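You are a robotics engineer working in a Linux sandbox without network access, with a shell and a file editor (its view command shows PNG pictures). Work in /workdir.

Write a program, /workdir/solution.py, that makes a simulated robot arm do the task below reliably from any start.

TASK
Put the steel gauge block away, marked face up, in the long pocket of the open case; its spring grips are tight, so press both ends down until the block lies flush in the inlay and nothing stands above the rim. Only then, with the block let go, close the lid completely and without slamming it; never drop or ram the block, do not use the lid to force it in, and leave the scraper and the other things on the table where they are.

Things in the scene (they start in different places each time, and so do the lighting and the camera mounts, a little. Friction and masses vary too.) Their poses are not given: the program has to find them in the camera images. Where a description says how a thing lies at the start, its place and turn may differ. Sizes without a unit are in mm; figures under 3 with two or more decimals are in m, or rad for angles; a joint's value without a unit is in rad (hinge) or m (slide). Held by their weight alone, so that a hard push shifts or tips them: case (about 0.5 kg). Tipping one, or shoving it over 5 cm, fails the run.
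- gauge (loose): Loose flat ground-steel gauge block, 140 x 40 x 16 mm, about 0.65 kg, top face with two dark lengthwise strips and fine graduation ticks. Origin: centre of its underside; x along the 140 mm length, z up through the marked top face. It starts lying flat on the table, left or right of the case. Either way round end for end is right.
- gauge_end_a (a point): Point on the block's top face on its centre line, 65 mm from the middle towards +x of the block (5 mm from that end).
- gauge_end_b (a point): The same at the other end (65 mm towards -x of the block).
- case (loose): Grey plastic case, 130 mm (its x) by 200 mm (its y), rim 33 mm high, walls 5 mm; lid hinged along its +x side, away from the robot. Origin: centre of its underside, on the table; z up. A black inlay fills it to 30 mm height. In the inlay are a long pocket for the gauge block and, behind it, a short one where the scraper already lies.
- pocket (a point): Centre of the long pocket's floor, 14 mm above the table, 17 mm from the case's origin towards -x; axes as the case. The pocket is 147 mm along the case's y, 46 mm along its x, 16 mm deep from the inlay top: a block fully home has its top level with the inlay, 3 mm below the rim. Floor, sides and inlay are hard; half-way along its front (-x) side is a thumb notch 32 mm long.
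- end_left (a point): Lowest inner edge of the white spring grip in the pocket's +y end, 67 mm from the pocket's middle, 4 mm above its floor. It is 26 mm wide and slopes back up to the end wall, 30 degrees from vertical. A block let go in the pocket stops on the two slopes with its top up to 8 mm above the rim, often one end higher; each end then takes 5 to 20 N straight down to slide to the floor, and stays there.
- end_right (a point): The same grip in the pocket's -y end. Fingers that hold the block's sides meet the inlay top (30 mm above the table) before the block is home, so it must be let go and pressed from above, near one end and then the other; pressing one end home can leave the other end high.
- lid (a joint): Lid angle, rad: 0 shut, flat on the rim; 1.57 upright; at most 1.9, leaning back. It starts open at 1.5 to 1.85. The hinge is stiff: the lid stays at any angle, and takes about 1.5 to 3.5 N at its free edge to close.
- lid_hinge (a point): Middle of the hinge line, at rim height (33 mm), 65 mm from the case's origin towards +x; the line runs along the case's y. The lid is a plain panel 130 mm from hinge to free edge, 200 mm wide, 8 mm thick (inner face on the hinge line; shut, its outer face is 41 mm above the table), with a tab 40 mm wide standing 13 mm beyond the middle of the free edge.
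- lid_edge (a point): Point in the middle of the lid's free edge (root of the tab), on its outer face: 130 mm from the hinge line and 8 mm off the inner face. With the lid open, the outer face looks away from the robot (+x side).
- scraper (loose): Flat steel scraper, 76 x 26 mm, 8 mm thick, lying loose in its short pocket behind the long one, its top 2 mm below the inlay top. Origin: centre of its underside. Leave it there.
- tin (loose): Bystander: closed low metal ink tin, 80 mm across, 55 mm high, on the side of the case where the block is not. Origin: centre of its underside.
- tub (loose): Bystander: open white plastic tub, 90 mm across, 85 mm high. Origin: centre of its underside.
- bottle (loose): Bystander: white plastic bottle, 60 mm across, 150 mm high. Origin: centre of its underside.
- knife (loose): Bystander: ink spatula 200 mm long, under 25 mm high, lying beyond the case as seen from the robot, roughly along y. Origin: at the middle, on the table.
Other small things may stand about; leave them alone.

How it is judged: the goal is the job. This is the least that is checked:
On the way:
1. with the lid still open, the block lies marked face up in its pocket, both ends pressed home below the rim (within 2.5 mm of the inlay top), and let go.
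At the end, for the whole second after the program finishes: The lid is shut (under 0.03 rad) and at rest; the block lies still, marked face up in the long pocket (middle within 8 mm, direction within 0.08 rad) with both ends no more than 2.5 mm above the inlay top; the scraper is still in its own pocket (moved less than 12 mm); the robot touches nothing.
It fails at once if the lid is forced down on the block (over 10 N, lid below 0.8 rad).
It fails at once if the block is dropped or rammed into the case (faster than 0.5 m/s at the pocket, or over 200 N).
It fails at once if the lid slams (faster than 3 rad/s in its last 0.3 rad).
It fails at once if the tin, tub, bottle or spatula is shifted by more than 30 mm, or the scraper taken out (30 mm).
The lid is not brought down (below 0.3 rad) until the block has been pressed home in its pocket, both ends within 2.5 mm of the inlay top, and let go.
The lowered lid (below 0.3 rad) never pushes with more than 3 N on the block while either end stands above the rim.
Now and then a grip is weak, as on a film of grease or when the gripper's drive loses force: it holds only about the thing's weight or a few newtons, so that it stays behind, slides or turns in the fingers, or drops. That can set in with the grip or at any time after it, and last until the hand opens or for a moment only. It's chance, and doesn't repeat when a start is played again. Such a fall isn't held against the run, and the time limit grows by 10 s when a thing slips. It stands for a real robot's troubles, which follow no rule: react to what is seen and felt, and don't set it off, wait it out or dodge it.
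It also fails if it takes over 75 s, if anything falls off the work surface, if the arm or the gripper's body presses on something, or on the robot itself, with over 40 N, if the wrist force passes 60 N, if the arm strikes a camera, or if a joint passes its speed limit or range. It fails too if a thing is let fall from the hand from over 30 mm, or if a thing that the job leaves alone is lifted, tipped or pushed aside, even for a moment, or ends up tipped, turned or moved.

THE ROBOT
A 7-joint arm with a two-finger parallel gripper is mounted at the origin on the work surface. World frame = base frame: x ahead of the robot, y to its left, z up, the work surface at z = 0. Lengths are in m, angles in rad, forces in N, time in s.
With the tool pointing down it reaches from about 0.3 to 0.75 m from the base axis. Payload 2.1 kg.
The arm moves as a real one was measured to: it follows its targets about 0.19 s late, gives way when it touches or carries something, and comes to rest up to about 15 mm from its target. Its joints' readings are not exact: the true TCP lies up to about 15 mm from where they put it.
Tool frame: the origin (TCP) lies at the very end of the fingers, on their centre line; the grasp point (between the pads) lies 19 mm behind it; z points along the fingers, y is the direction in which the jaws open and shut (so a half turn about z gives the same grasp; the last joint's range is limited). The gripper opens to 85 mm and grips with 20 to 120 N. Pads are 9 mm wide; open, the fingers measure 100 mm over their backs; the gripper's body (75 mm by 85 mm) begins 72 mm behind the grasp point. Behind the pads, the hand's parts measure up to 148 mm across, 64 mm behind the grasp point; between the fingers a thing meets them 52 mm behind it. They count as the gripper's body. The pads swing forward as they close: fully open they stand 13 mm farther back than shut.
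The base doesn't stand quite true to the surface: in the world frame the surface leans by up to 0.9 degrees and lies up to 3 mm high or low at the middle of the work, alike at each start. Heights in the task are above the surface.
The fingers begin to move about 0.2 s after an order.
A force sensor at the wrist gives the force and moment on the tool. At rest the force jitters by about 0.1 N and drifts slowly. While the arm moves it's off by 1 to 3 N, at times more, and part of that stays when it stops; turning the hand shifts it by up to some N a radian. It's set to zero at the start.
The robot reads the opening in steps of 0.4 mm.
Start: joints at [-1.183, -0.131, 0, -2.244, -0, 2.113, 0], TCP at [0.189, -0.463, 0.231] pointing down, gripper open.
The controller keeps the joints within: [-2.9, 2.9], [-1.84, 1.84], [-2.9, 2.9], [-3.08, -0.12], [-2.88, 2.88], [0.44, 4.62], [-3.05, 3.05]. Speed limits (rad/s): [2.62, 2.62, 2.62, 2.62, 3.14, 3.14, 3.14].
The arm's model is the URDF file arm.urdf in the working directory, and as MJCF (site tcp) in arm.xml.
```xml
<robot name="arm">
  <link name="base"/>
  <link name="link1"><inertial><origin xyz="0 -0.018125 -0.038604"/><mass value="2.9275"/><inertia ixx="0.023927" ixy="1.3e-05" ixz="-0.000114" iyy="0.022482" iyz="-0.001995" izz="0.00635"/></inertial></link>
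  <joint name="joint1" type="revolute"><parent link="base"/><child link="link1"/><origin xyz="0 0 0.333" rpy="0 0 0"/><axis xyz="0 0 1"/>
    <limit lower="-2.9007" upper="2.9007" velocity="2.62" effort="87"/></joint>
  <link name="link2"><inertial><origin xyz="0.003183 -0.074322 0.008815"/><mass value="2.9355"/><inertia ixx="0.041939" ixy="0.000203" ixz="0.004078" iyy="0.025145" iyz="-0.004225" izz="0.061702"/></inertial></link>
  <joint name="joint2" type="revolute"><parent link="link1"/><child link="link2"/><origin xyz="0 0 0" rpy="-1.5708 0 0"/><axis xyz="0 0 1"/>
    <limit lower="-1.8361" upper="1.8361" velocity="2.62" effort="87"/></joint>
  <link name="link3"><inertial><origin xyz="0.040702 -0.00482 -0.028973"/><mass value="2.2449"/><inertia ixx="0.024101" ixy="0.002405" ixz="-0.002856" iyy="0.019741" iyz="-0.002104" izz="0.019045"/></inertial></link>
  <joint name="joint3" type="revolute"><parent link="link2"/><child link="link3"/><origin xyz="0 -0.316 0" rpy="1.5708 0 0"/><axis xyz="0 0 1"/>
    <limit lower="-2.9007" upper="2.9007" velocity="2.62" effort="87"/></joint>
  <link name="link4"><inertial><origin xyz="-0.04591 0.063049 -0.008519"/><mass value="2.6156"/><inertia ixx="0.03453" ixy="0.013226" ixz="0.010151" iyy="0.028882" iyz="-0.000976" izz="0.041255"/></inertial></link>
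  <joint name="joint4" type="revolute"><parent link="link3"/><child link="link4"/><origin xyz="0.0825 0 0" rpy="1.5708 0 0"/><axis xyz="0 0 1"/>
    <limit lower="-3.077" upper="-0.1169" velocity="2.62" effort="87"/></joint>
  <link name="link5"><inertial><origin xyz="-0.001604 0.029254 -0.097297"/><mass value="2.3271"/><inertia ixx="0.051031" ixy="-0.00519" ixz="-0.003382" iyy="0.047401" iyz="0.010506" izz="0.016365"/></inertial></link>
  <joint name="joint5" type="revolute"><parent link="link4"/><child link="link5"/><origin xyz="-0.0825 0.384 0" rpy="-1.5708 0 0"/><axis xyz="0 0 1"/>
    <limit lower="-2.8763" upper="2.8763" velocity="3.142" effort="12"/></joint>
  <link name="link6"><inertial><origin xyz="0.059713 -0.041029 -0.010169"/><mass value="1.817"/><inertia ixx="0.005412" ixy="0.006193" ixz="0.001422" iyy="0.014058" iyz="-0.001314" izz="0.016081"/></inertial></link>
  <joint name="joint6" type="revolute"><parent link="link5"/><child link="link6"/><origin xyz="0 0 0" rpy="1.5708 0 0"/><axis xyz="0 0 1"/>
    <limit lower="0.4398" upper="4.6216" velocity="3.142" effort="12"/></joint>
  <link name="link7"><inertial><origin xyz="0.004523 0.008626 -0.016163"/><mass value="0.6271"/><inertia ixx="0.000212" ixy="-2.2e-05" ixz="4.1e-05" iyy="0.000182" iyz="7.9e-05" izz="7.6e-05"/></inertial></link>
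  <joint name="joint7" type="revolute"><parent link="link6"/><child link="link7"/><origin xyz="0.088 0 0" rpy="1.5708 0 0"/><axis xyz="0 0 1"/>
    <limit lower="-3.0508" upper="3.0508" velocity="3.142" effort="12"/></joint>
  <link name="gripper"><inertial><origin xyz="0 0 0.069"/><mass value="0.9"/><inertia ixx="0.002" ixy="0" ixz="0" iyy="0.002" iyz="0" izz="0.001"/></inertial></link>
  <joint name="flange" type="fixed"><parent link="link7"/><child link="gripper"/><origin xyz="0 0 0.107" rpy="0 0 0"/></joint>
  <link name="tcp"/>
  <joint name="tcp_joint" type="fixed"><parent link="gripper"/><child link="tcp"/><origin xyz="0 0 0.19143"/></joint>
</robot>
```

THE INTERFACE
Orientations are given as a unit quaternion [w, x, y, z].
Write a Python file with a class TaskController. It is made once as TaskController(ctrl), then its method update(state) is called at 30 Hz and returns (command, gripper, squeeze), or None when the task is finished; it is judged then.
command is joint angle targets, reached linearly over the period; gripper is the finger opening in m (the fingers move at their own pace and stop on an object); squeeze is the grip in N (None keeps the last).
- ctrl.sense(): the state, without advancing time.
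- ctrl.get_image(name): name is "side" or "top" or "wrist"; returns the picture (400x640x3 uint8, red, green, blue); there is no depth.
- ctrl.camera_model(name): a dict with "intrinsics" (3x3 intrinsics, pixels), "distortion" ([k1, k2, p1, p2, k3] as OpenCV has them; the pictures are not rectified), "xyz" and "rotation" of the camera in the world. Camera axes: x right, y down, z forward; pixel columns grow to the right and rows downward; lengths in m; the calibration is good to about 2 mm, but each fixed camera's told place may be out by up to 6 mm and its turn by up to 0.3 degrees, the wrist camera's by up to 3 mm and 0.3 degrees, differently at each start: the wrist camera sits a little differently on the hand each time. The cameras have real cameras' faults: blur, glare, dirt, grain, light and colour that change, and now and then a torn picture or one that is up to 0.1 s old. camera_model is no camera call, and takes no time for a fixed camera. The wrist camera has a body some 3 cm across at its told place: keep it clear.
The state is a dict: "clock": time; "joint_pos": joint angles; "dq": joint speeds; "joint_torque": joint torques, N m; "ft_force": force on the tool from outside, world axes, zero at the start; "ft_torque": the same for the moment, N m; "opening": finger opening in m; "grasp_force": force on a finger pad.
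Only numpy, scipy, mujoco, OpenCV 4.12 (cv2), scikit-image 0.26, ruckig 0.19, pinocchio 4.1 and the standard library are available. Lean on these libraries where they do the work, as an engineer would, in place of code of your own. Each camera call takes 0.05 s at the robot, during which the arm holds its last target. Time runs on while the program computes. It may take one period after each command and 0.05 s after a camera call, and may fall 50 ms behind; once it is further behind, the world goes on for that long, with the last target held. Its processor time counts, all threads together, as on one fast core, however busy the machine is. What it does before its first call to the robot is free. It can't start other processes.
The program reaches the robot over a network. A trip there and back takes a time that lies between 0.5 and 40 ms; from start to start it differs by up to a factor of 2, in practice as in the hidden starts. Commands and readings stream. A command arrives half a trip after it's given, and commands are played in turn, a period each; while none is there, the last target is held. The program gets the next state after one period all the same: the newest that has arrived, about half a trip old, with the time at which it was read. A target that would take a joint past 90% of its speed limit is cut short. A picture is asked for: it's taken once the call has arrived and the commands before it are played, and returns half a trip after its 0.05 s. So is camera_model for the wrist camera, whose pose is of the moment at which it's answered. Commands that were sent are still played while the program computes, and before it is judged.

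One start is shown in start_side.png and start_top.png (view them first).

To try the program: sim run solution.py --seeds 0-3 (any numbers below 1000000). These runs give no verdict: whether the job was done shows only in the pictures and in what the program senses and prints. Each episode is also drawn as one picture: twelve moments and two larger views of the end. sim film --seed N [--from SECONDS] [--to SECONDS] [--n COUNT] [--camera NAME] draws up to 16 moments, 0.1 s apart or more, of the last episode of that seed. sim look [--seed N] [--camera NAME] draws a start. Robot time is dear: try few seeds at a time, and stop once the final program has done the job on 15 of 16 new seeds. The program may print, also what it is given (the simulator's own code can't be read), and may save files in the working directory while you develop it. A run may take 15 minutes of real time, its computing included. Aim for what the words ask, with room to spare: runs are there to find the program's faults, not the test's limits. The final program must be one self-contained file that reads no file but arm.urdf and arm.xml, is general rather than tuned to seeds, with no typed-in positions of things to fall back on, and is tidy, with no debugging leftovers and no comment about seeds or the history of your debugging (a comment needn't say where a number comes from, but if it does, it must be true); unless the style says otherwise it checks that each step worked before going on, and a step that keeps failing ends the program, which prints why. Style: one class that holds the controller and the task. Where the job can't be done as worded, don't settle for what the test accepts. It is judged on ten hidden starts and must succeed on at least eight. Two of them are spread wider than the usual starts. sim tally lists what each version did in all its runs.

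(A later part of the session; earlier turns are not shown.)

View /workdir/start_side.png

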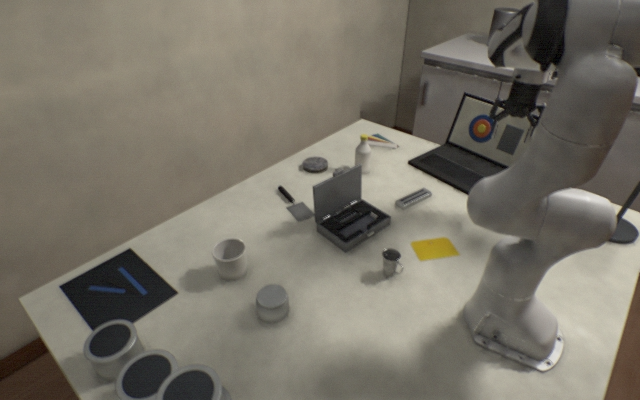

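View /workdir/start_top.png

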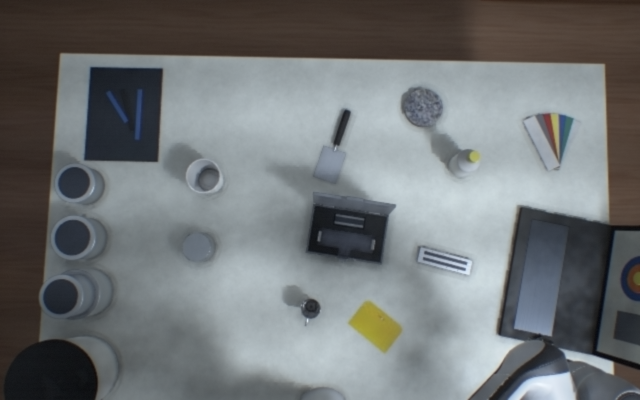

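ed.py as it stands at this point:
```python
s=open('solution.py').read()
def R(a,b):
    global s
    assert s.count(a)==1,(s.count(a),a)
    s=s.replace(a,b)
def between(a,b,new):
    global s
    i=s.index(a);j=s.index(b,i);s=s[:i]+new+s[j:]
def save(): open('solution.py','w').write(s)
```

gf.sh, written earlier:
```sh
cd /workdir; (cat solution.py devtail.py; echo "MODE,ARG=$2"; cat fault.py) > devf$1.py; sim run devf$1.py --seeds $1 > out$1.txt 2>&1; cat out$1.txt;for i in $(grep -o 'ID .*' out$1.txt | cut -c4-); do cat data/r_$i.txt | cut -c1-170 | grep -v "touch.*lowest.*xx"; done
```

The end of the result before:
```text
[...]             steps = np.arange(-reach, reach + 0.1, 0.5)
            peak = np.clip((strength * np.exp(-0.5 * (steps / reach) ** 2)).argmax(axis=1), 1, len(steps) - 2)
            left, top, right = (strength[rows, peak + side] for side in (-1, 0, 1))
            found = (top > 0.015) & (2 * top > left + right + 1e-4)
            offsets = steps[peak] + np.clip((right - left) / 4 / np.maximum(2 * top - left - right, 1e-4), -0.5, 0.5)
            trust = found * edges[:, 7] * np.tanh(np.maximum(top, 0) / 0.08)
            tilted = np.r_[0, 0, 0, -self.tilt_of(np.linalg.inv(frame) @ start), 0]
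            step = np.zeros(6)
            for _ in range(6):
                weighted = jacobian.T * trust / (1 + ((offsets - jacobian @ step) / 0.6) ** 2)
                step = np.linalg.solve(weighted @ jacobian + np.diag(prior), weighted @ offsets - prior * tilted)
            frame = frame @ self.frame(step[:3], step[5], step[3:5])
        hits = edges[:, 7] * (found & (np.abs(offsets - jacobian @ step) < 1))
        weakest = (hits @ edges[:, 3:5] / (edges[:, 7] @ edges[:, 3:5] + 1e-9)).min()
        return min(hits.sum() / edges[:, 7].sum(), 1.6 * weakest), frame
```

```bash
cd /workdir && cat > /tmp/e.py <<'EOF'
import sys; sys.path.insert(0,'/workdir')
from ed import *
R("tilts = [(0, 0)] + (BLOCK_TILTS if held or near_case else [])",
  "tilts = [(0, 0)] + [tilt for tilt in BLOCK_TILTS if near_case or (held and not tilt[0])]")
R("# Roll and pitch that are tried for a block that has slipped or lies on the case.",
  "# Roll and pitch that are tried for a block on the case; between the pads it can only pitch.")
save()
EOF
python /tmp/e.py; grep -n "BLOCK_TILTS" solution.py; bash gf.sh 19 "'drop',.06" | tail -40
```

```text
90:BLOCK_TILTS = [(0, 0.12), (0, -0.12), (0.3, 0), (-0.3, 0), (0.3, 0.12), (-0.3, 0.12), (0.3, -0.12),
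840:        tilts = [(0, 0)] + [tilt for tilt in BLOCK_TILTS if near_case or (held and not tilt[0])]
    ID 4513_-58
seed 19 drawn, picture: /workdir/pics/film_37_19.png
1 run
0.2 search 0.84 [624.  44.   0.] -0.240
0.2 search 0.93 [487.5 320.    0. ] 2.094
4.2 fit case 0.88 [630.   24.4   1.9] -273 [ -0.5 -21.6] 
7.3 fit block 0.97 [498.7 309.8   1.9] 2089 [ -0.5 -21.6] 
8.4 fit block 0.94 [496.2 310.8   2.4] 2092 [ -0.5 -21.6] 
10.1 touch 0.1 lowest -10.6 zoff 0.0 [-5.  -3.   9.4]
12.7 fit block 0.93 [495.6 310.8  55.9] 2094 [ -2.3 -23.3]  inhand [-0.9 -0.4 -9.3] 1 [0. 0.]
14.6 FAULT
17.4 fit rim 0.87 [631.9  22.2   2. ] -281 [ -0.5 -21.6] 
17.5 search 0.72 [617.1  20.3   0. ] 1.374
17.5 search 0.64 [619.6  25.3  30. ] 1.374
18.9 fit rim 0.80 [630.7  24.4   1.9] -278 [ -0.5 -21.6] 
19.0 fit rim 0.81 [630.7  24.4   1.9] -277 [ -0.5 -21.6] 
19.1 fit block 0.87 [616.2  25.4   6.7] 1347 [ -0.5 -21.6]  incase [-14.1  -2.9   5.1] 53 [-0.  0.]
20.1 fit block 0.91 [609.1  28.7  25. ] 1353 [ 34.2 401. ]  incase [-21.5  -1.6  23.5] 61 [-82.3 416. ]
22.4 touch 26.5 lowest 25.3 zoff 2.7 [-3.1  0.2  7.4]
24.7 fit block 0.92 [608.9  29.   64.7] 1356 [ 20.9 408.9]  incase [-20.8  -1.1  63.2] 65 [-97.2 419.9] inhand [-1.4 -3.4 -5.4] 4 [-423.5   -7. ]
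25.5 fit block 0.91 [609.8  30.   64.5] 1293 [119.7 390.4]  incase [-20.2   0.   63. ] -1 [  3.1 429.2] inhand [-1.3 -3.5 -5.2] 3 [-429.1   -5.9]
25.7 fit rim 0.84 [629.8  25.9   1.9] -267 [ -0.5 -21.6] 
26.3 fit block 0.91 [608.5  31.9  52.7] 1303 [115.7 393.5]  incase [-21.1   0.4  51.3] -1 [  2.7 431.1] inhand [-1.4 -3.4 -5. ] 3 [-429.3   -5.2]
26.5 fit rim 0.84 [629.5  26.2   1.9] -268 [ -0.5 -21.6] 
28.7 touch None lowest 28.9 zoff 2.7 [ 0.7 -0.4 -3.4]
31.0 fit rim 0.86 [630.4  24.8   1.9] -271 [ -0.5 -21.6] 
31.1 fit block 0.96 [615.1  28.5  18.9] 1302 [ -0.5 -21.6]  incase [-15.4  -0.4  17.3] 3 [-0.  0.]
33.1 touch 38.0 lowest 26.6 zoff 2.7 [-0.3 -0.1  3.1]
33.1 feel 3.4
34.7 press sank 6.6 incase [-18.5  55.   30.3] F 33.2
35.8 touch 32.5 lowest 26.8 zoff 2.7 [-3.3 -0.7 14.8]
35.8 feel -2.3
38.4 touch 36.0 lowest 26.0 zoff 2.7 [-0.7 -0.3  3. ]
38.4 feel 2.0
39.8 press sank 6.1 incase [-17.7 -56.7  29.3] F 38.1
41.0 touch 30.7 lowest 25.9 zoff 2.7 [-4.5  0.  17.8]
41.0 feel -3.2
43.2 touch 32.2 lowest 26.6 zoff 2.7 [-3.8 -0.4  5.3]
43.2 feel -2.4
50.2 touch 42.6 lowest 36.0 zoff 2.7 [-4.   0.   7.8]
```

```bash
cd /workdir && python -m pyflakes solution.py 2>/dev/null; for c in $(grep -oE '\b[A-Z][A-Z_]{2,}\b' solution.py | sort -u); do n=$(grep -ow $c solution.py | wc -l); [ $n -lt 2 ] && echo "once: $c"; done; for f in $(grep -oP 'def \K\w+' solution.py); do n=$(grep -ow $f solution.py | wc -l); [ $n -lt 2 ] && echo "unused: $f"; done; md5sum solution.py; sim run solution.py --seeds 300-307
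```

```text
once: BORDER_REPLICATE
once: INTER_AREA
once: INTER_CUBIC
once: INTER_LINEAR
once: MORPH_ELLIPSE
once: TCP
unused: __init__
unused: update
6bcfdfe192262dbae54251c9aa0a3dd4  solution.py
seed 300: ran (43.05 s, 1.38 s of it while the program computed)
  peaks (forces smoothed over 0.04 s; joint_speed as a share of its limit): {'wrist_N': 33.92, 'joint_speed': 0.64}
  printed:
    Done at 40.6 s: block pressed home, lid shut.
seed 301: ran (40.26 s, 1.38 s of it while the program computed)
  peaks (forces smoothed over 0.04 s; joint_speed as a share of its limit): {'wrist_N': 32.28, 'joint_speed': 0.6}
  printed:
    Done at 38.1 s: block pressed home, lid shut.
seed 302: ran (41.31 s, 1.39 s of it while the program computed)
  peaks (forces smoothed over 0.04 s; joint_speed as a share of its limit): {'wrist_N': 32.98, 'joint_speed': 0.59}
  printed:
    Done at 39.2 s: block pressed home, lid shut.
seed 303: ran (40.66 s, 1.4 s of it while the program computed)
  peaks (forces smoothed over 0.04 s; joint_speed as a share of its limit): {'wrist_N': 32.78, 'joint_speed': 0.65}
  printed:
    Done at 38.5 s: block pressed home, lid shut.
seed 304: ran (44.77 s, 1.7 s of it while the program computed)
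  peaks (forces smoothed over 0.04 s; joint_speed as a share of its limit): {'wrist_N': 33.59, 'joint_speed': 0.56}
  printed:
    The block is lost or badly held at 9.3 s; trying again.
    Done at 42.4 s: block pressed home, lid shut.
seed 305: ran (40.12 s, 1.43 s of it while the program computed)
  peaks (forces smoothed over 0.04 s; joint_speed as a share of its limit): {'wrist_N': 32.88, 'joint_speed': 0.58}
  printed:
    Done at 37.9 s: block pressed home, lid shut.
seed 306: ran (41.65 s, 1.36 s of it while the program computed)
  peaks (forces smoothed over 0.04 s; joint_speed as a share of its limit): {'wrist_N': 32.95, 'joint_speed': 0.51}
  printed:
    Done at 39.5 s: block pressed home, lid shut.
seed 307: ran (41.35 s, 1.55 s of it while the program computed)
  peaks (forces smoothed over 0.04 s; joint_speed as a share of its limit): {'wrist_N': 32.53, 'joint_speed': 0.53}
  printed:
    Done at 39.2 s: block pressed home, lid shut.
seed 300 drawn, picture: /workdir/pics/film_45_300.png
seed 301 drawn, picture: /workdir/pics/film_45_301.png
seed 302 drawn, picture: /workdir/pics/film_45_302.png
seed 303 drawn, picture: /workdir/pics/film_45_303.png
seed 304 drawn, picture: /workdir/pics/film_45_304.png
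seed 305 drawn, picture: /workdir/pics/film_45_305.png
seed 306 drawn, picture: /workdir/pics/film_45_306.png
seed 307 drawn, picture: /workdir/pics/film_45_307.png
8 run
```

View /workdir/pics/film_45_304.png

View /workdir/pics/film_45_300.png

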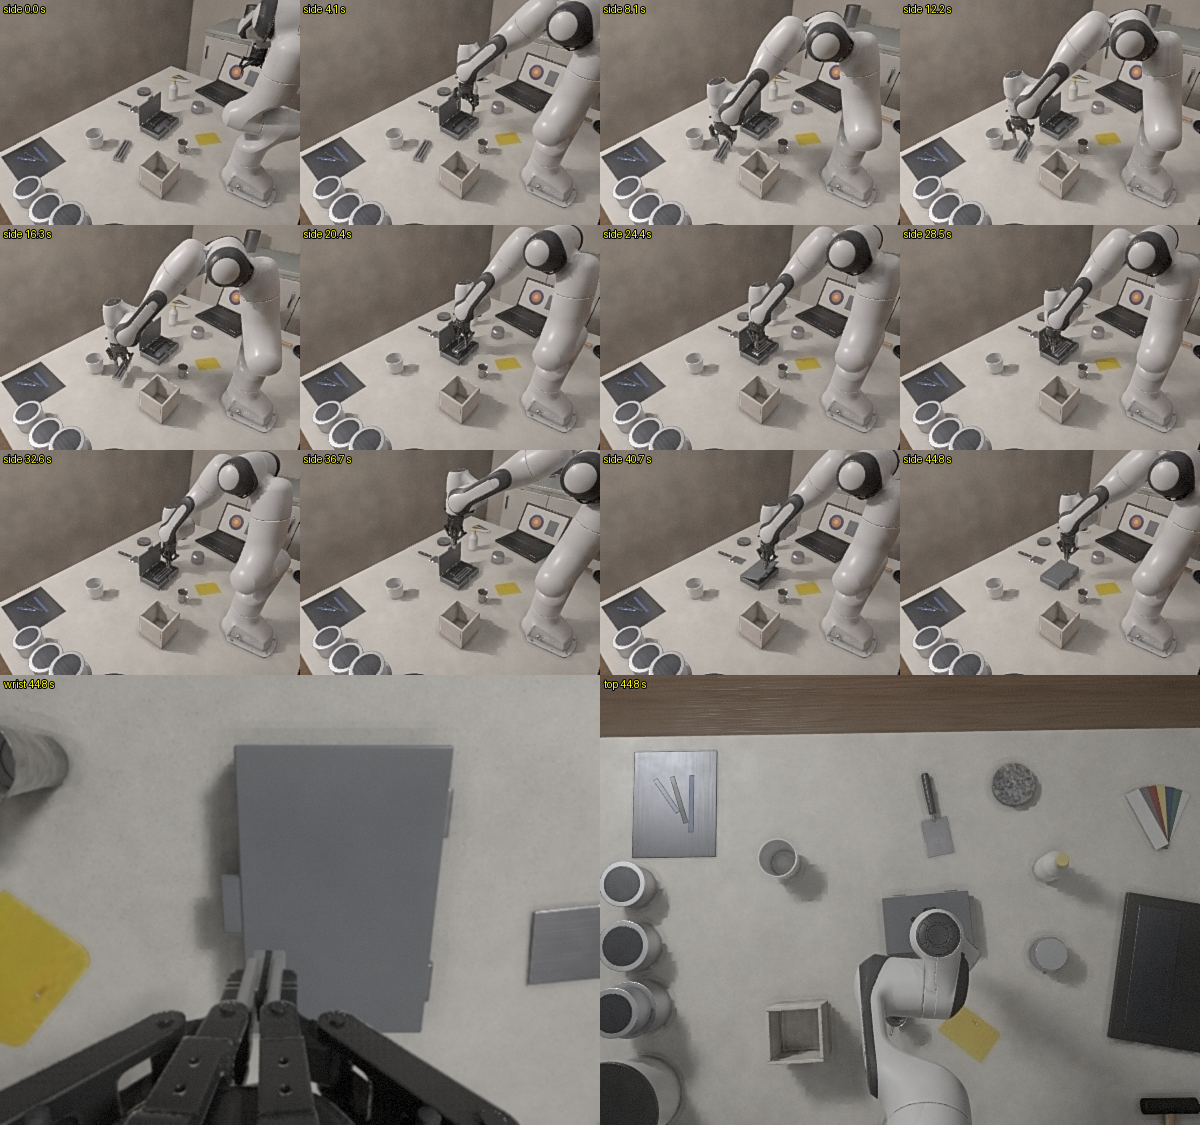

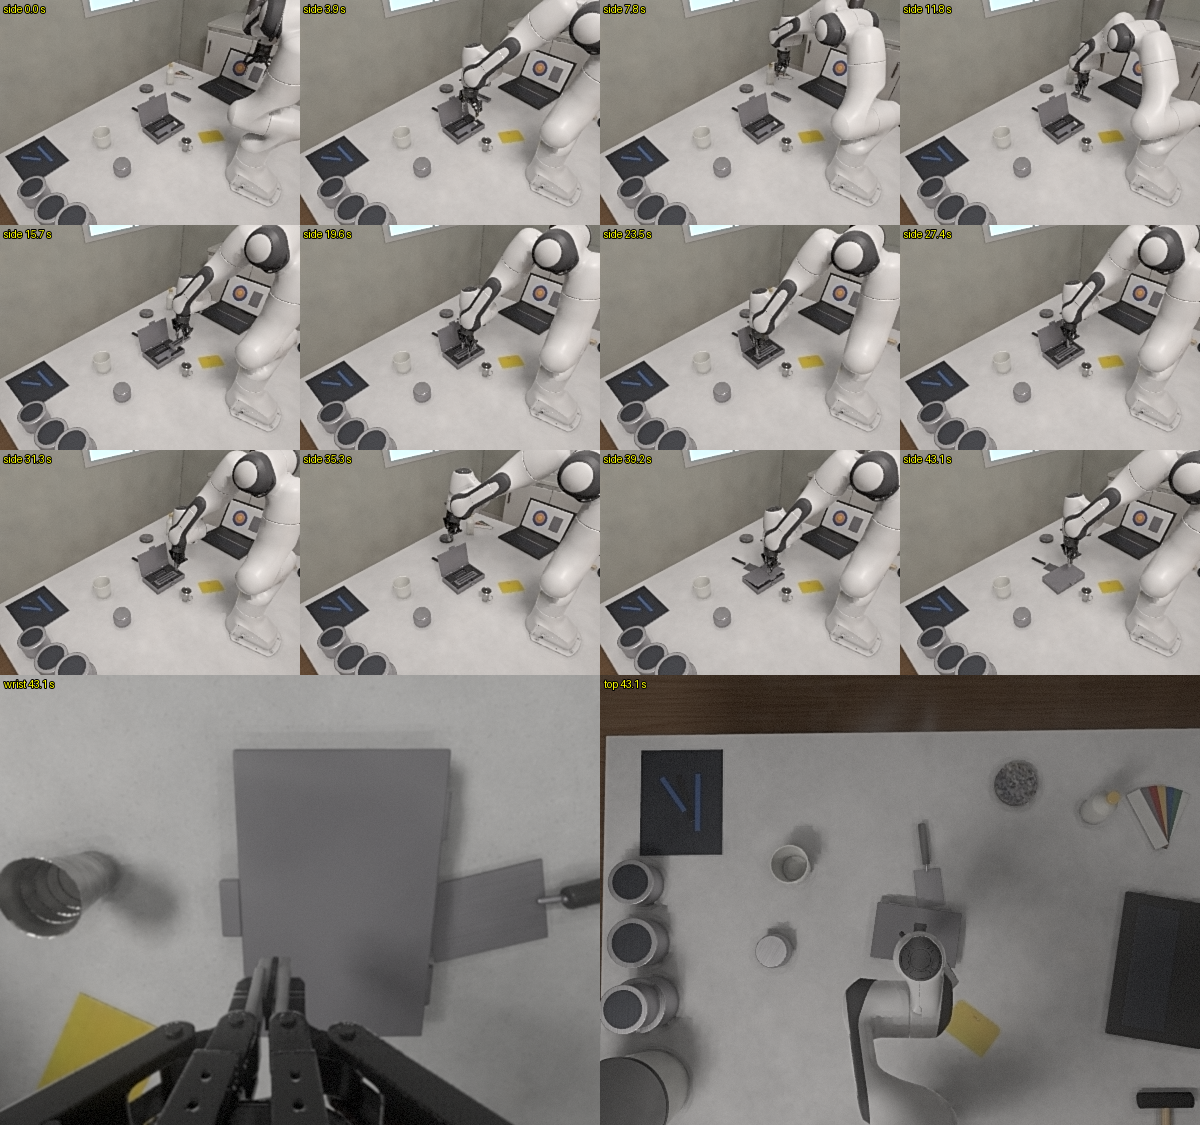

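```bash
cd /workdir && sim look --seed 300 --camera top; sim film --seed 300 --camera top --from 0 --to 43 --n 2; ls -t pics | head -3; sim film --help | head -20
```

```text
picture: /workdir/pics/look_102.png
picture: /workdir/pics/part_2_300.png
part_2_300.png
look_102.png
film_45_307.png
usage: sim film [-h] [--seed SEED] [--from START] [--to STOP] [--n N]
                [--camera CAMERA]

options:
  -h, --help       show this help message and exit
  --seed SEED
  --from START
  --to STOP
  --n N
  --camera CAMERA
```

View /workdir/pics/part_2_300.png

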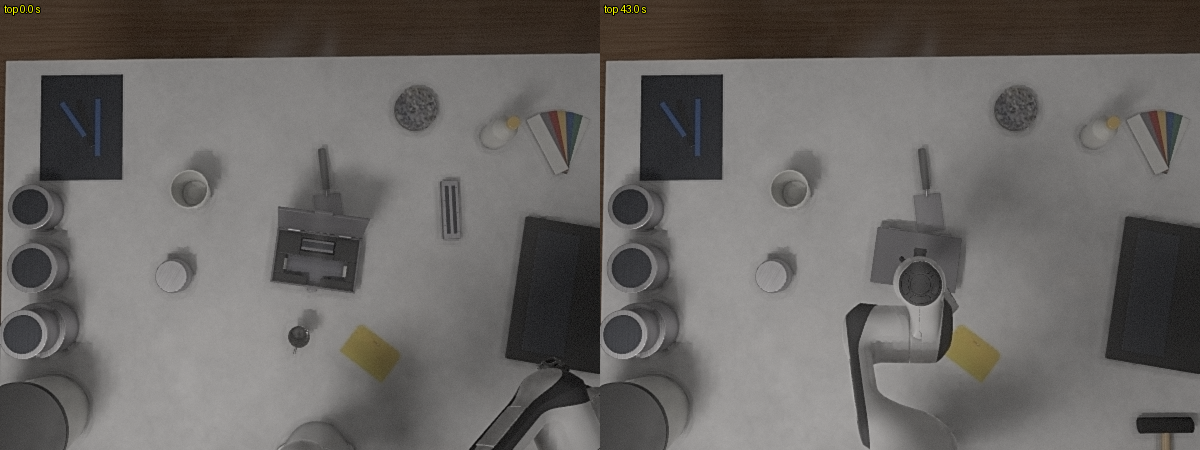

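```bash
cd /workdir && sim run solution.py --seeds 308-315
```

```text
seed 308: ran (45.32 s, 3.26 s of it while the program computed)
  peaks (forces smoothed over 0.04 s; joint_speed as a share of its limit): {'wrist_N': 33.54, 'joint_speed': 0.63}
  printed:
    Done at 43.1 s: block pressed home, lid shut.
seed 309: ran (40.84 s, 1.62 s of it while the program computed)
  peaks (forces smoothed over 0.04 s; joint_speed as a share of its limit): {'wrist_N': 33.94, 'joint_speed': 0.65}
  printed:
    Done at 38.7 s: block pressed home, lid shut.
seed 310: ran (43.26 s, 1.39 s of it while the program computed)
  peaks (forces smoothed over 0.04 s; joint_speed as a share of its limit): {'wrist_N': 33.31, 'joint_speed': 0.64}
  printed:
    Done at 41.1 s: block pressed home, lid shut.
seed 311: ran (41.85 s, 1.36 s of it while the program computed)
  peaks (forces smoothed over 0.04 s; joint_speed as a share of its limit): {'wrist_N': 32.39, 'joint_speed': 0.5}
  printed:
    Done at 39.7 s: block pressed home, lid shut.
seed 312: ran (41.16 s, 1.42 s of it while the program computed)
  peaks (forces smoothed over 0.04 s; joint_speed as a share of its limit): {'wrist_N': 33.82, 'joint_speed': 0.65}
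  printed:
    Done at 39.0 s: block pressed home, lid shut.
seed 313: ran (42.98 s, 3.02 s of it while the program computed)
  peaks (forces smoothed over 0.04 s; joint_speed as a share of its limit): {'wrist_N': 33.33, 'joint_speed': 0.62}
  printed:
    Done at 40.8 s: block pressed home, lid shut.
seed 314: ran (42.06 s, 1.48 s of it while the program computed)
  peaks (forces smoothed over 0.04 s; joint_speed as a share of its limit): {'wrist_N': 33.55, 'joint_speed': 0.65}
  printed:
    Done at 39.9 s: block pressed home, lid shut.
seed 315: ran (41.86 s, 1.45 s of it while the program computed)
  peaks (forces smoothed over 0.04 s; joint_speed as a share of its limit): {'wrist_N': 34.09, 'joint_speed': 0.64}
  printed:
    Done at 39.5 s: block pressed home, lid shut.
seed 308 drawn, picture: /workdir/pics/film_53_308.png
seed 309 drawn, picture: /workdir/pics/film_53_309.png
seed 310 drawn, picture: /workdir/pics/film_53_310.png
seed 311 drawn, picture: /workdir/pics/film_53_311.png
seed 312 drawn, picture: /workdir/pics/film_53_312.png
seed 313 drawn, picture: /workdir/pics/film_53_313.png
seed 314 drawn, picture: /workdir/pics/film_53_314.png
seed 315 drawn, picture: /workdir/pics/film_53_315.png
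8 run
```

```bash
cd /workdir && cat > cmp.py <<'EOF'
import subprocess, re, cv2, numpy as np, glob
tiles=[]; ends=[]
for s in range(300,316):
    out=subprocess.run(f"sim film --seed {s} --camera top --n 2",shell=True,capture_output=True,text=True).stdout
    im=cv2.imread(re.search(r'(/\S+png)',out).group(1)); a,b=im[:,:600],im[:,600:]
    g=lambda x: cv2.GaussianBlur(x.mean(2).astype(np.float32),(0,0),.7)
    a,b=g(a),g(b); a*=140/np.median(a); b*=140/np.median(b)
    t=np.clip(np.dstack([b,b,a]),0,255).astype(np.uint8)[60:400,100:550].copy()
    cv2.putText(t,str(s),(5,20),0,.6,(0,255,255),2); tiles.append(t)
    f=cv2.imread(sorted(glob.glob(f'pics/film_*_{s}.png'))[-1])[675:,:600]
    f=cv2.resize(f,(400,300)); cv2.putText(f,str(s),(5,40),0,.6,(0,255,255),2); ends.append(f)
m=lambda T: np.vstack([np.hstack(T[i:i+4]) for i in range(0,16,4)])
cv2.imwrite('m.png',m(tiles)); cv2.imwrite('m2.png',m(ends))
EOF
python cmp.py
```

View /workdir/m.png

View /workdir/m2.png

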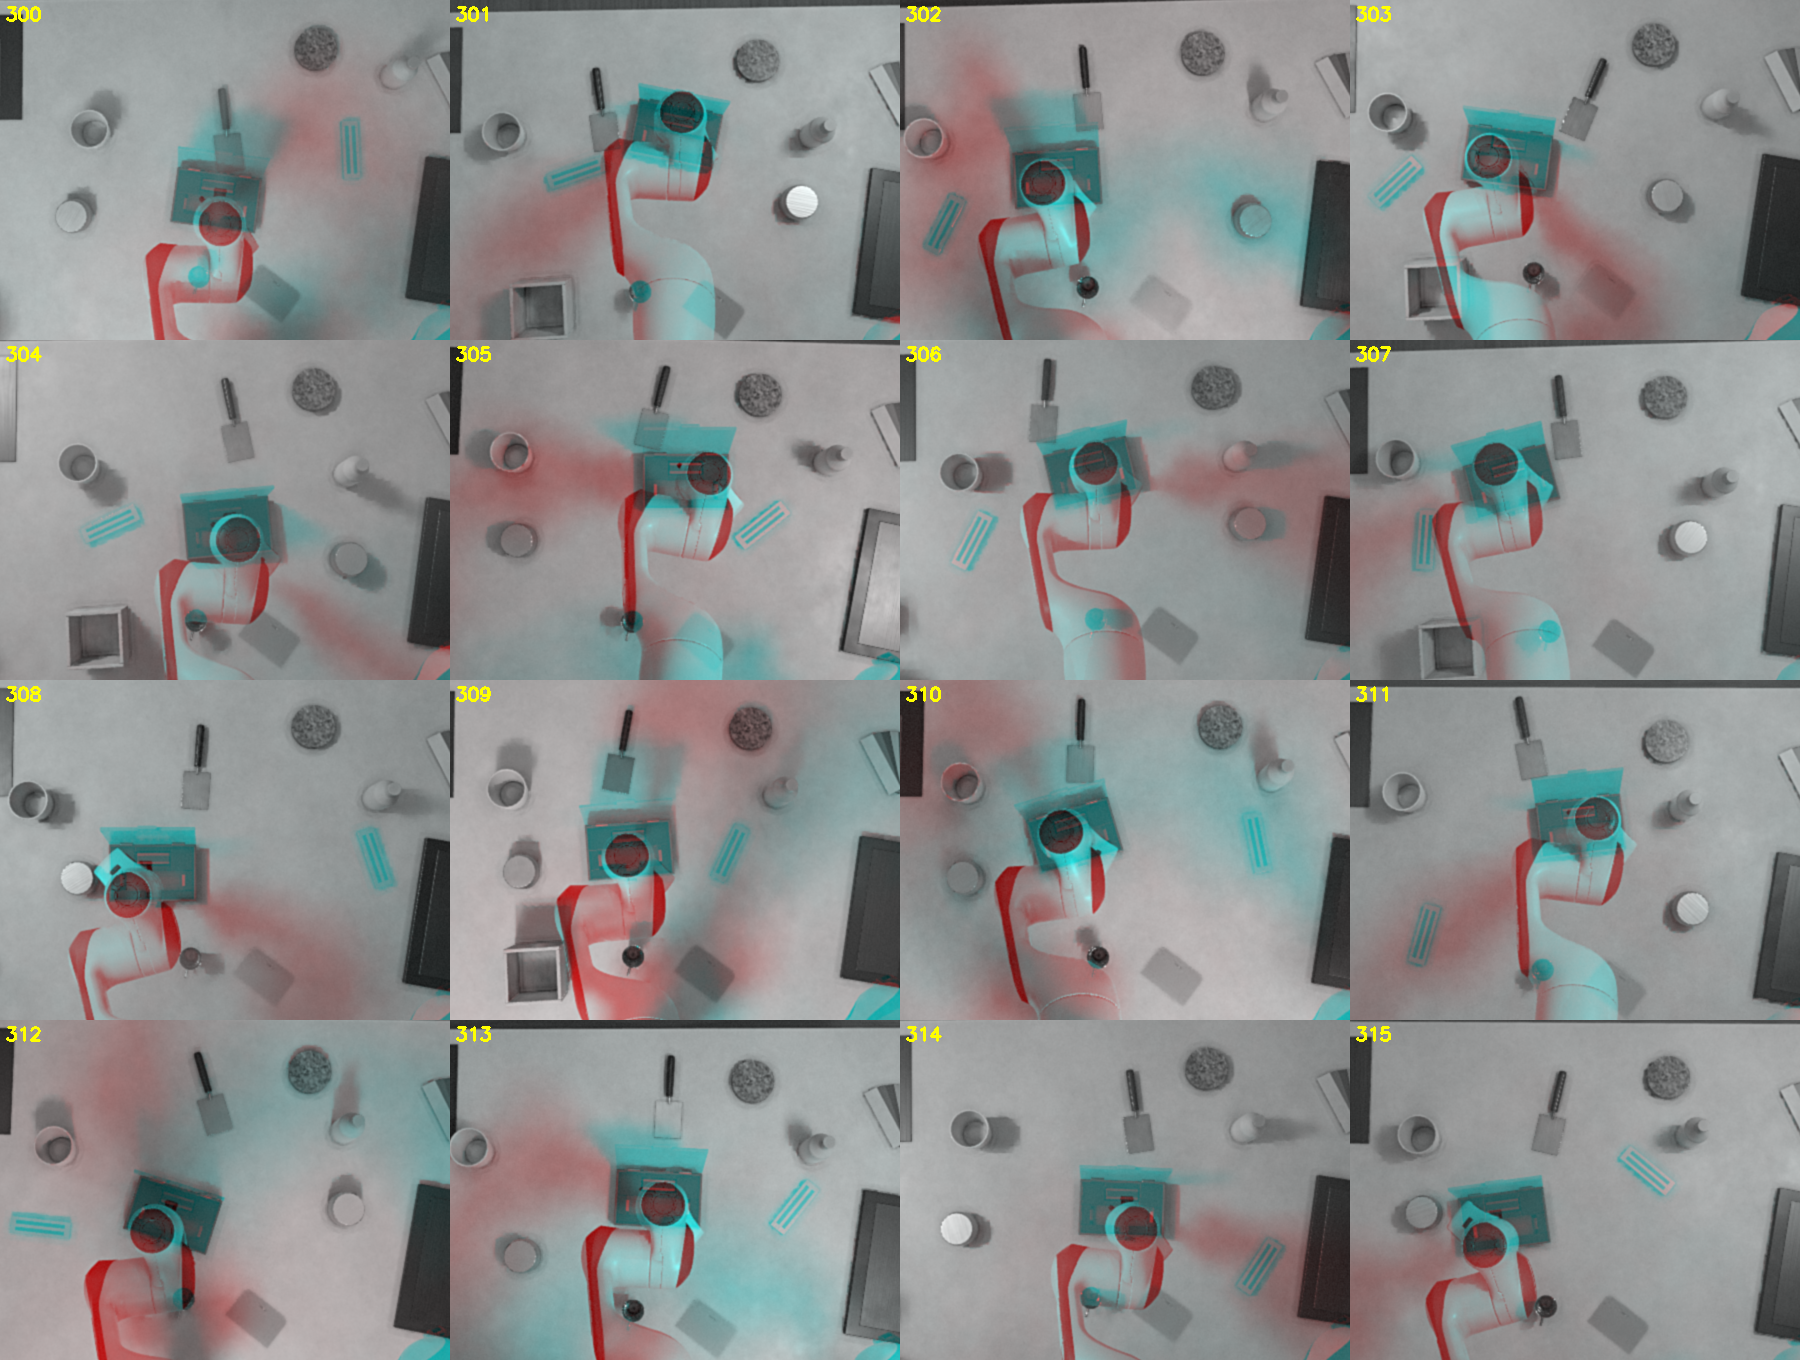

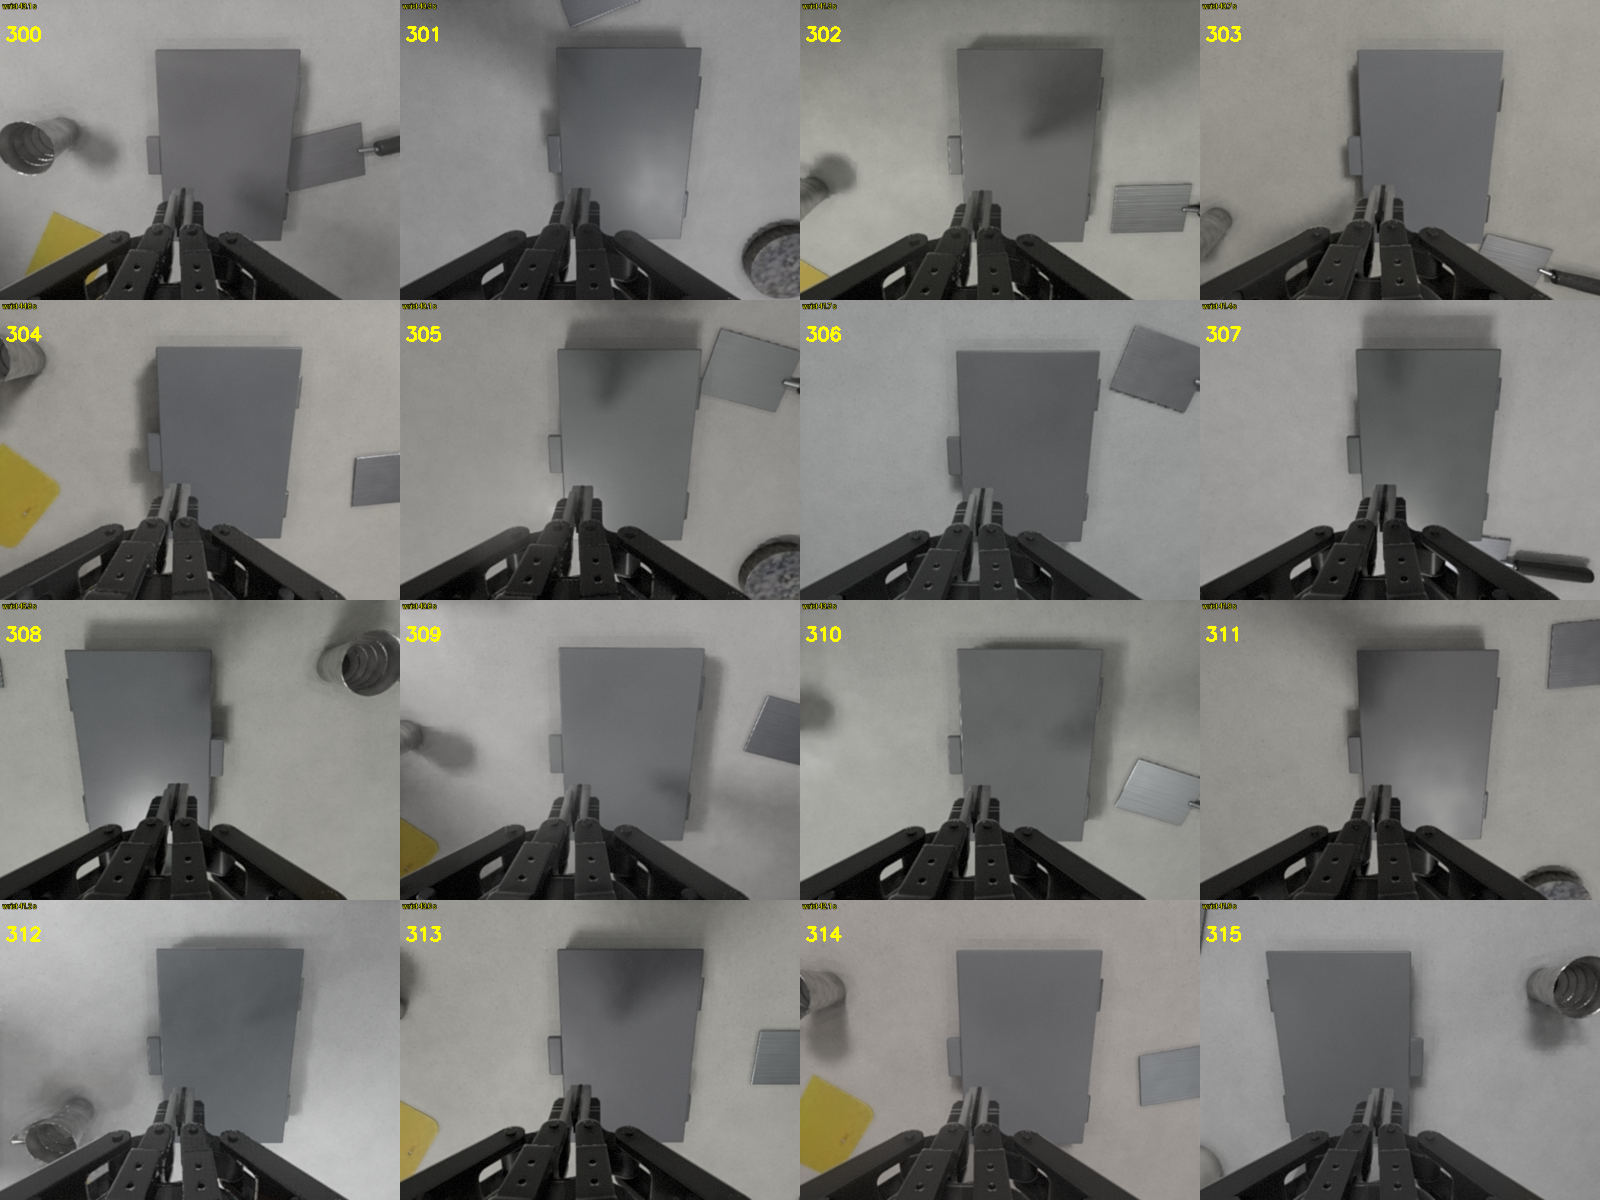

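```bash
cd /workdir && cat > cmp2.py <<'EOF'
import subprocess, re, cv2, numpy as np
done=[40.6,38.1,39.2,38.5,42.4,37.9,39.5,39.2,43.1,38.7,41.1,39.7,39.0,40.8,39.9,39.5]
T=[]
for s,d in zip(range(300,316),done):
    out=subprocess.run(f"sim film --seed {s} --camera wrist --from {d-6.9:.1f} --to {d-6.6:.1f} --n 2",shell=True,capture_output=True,text=True).stdout
    im=cv2.imread(re.search(r'(/\S+png)',out).group(1))[:,600:]
    im=cv2.resize(im,(440,330)); cv2.putText(im,str(s),(5,40),0,.6,(0,255,255),2); T.append(im)
cv2.imwrite('m.png',np.vstack([np.hstack(T[i:i+4]) for i in range(0,16,4)]))
EOF
python cmp2.py; md5sum solution.py; sim tally | tail -25
```

View /workdir/m.png

```text
6bcfdfe192262dbae54251c9aa0a3dd4  solution.py
versions 1-10: 19 runs
version 11, devf13.py: 1 runs, on seeds 13; peak wrist force 34 N, highest fall 0 mm, largest shift of a thing to be left alone 1 mm
version 12, devf12.py: 1 runs, on seeds 12; peak wrist force 34 N, highest fall 10 mm, largest shift of a thing to be left alone 0 mm
version 13, devf14.py: 1 runs, on seeds 14; peak wrist force 34 N, highest fall 0 mm, largest shift of a thing to be left alone 0 mm
version 14, devf15.py: 1 runs, on seeds 15; peak wrist force 33 N, highest fall 0 mm, largest shift of a thing to be left alone 0 mm
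version 15, devf17.py: 1 runs, on seeds 17; peak wrist force 33 N, highest fall 6 mm, largest shift of a thing to be left alone 0 mm
version 16, devf16.py: 1 runs, on seeds 16; peak wrist force 32 N, highest fall 0 mm, largest shift of a thing to be left alone 0 mm
version 17, solution.py: 8 runs, on seeds 200-207; peak wrist force 34 N, highest fall 0 mm, largest shift of a thing to be left alone 2 mm
version 18, dev.py: 1 runs, on seeds 203; peak wrist force 33 N, highest fall 0 mm, largest shift of a thing to be left alone 0 mm
version 19, devf18.py: 1 runs, on seeds 18; peak wrist force 35 N, highest fall 1 mm, largest shift of a thing to be left alone 0 mm
version 20, devf19.py: 1 runs, on seeds 19; peak wrist force 33 N, highest fall 12 mm, largest shift of a thing to be left alone 4 mm
version 21, devf19.py: 1 runs, on seeds 19; peak wrist force 34 N, highest fall 17 mm, largest shift of a thing to be left alone 1 mm
version 22, solution.py as it stands: 16 runs, on seeds 300-315; peak wrist force 34 N, highest fall 0 mm, largest shift of a thing to be left alone 1 mm
```

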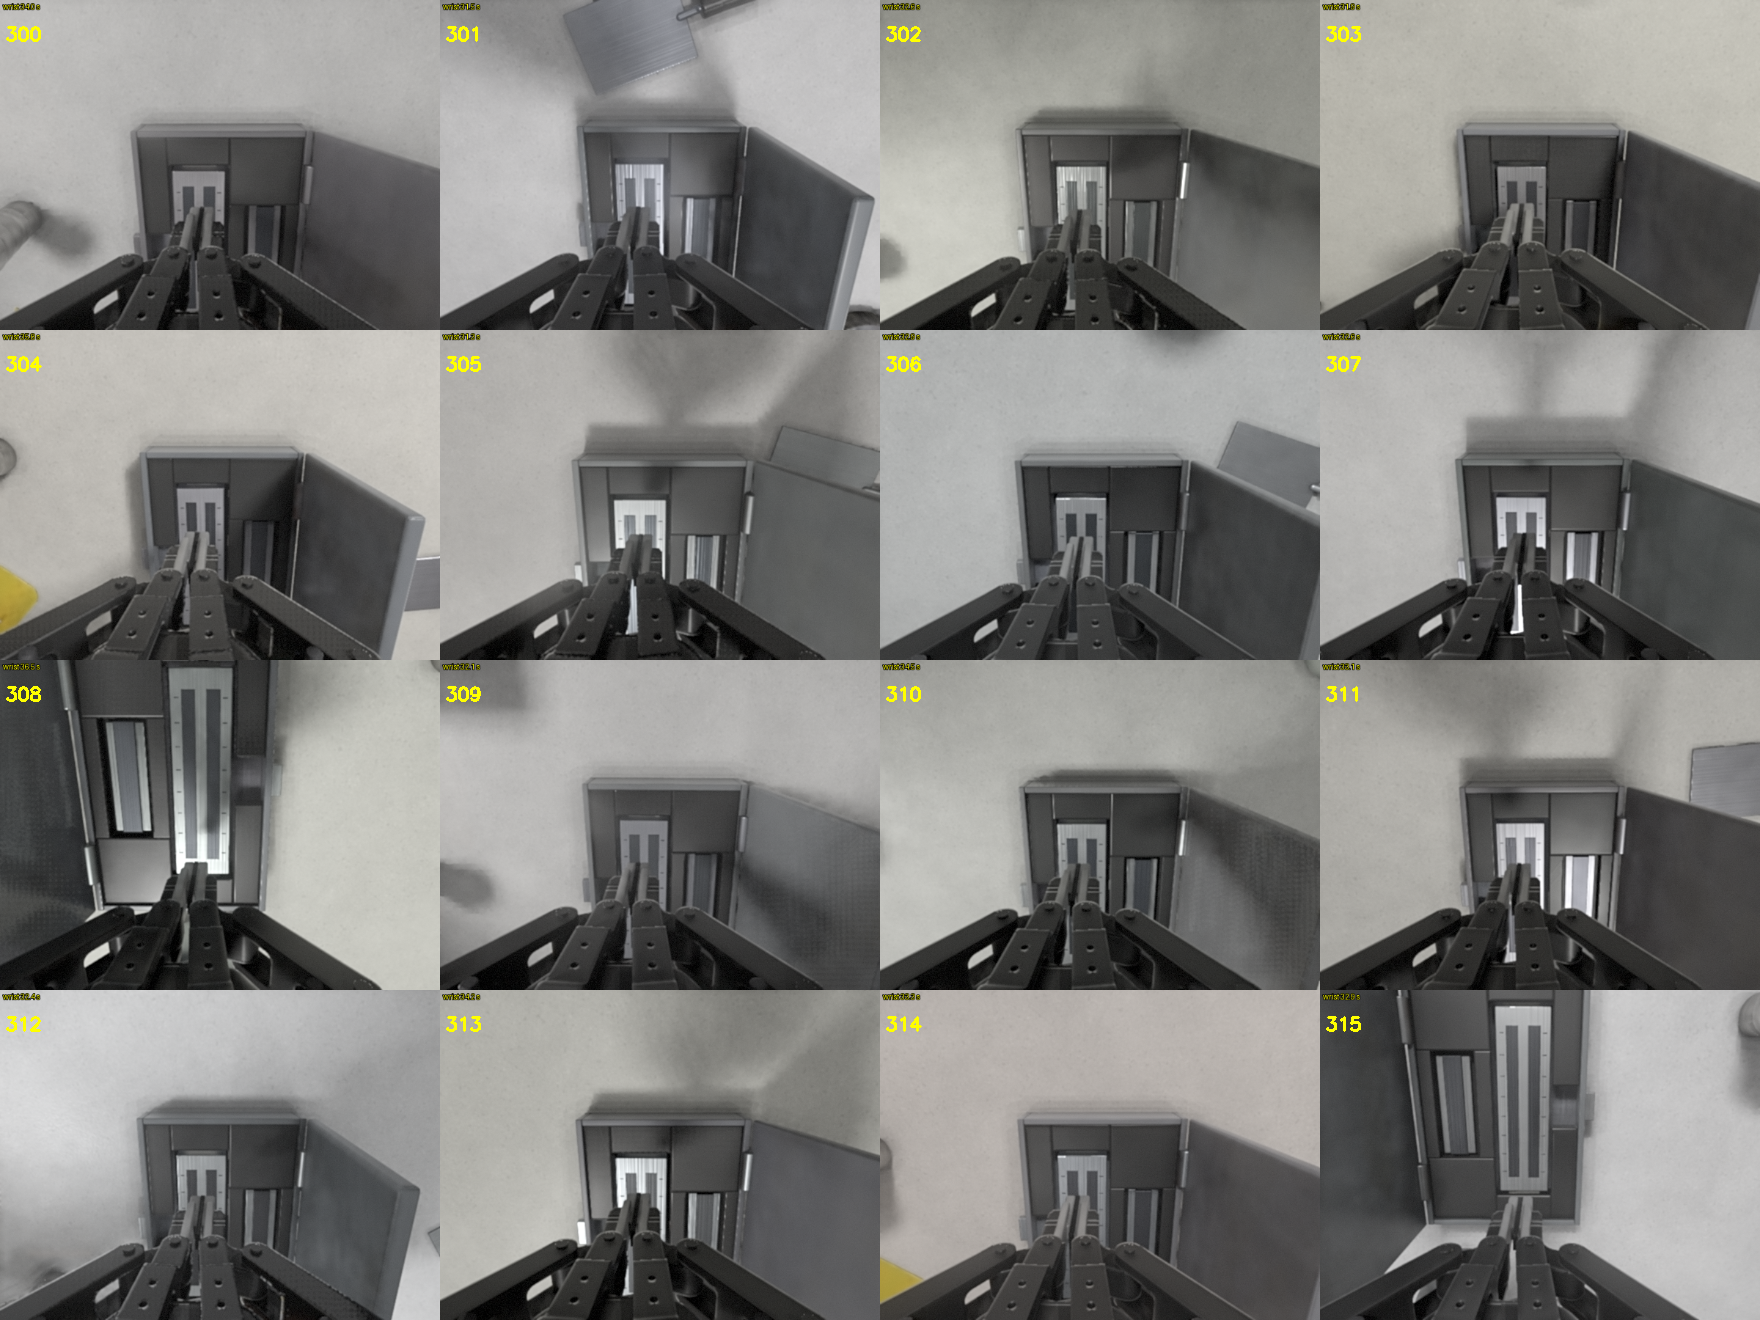

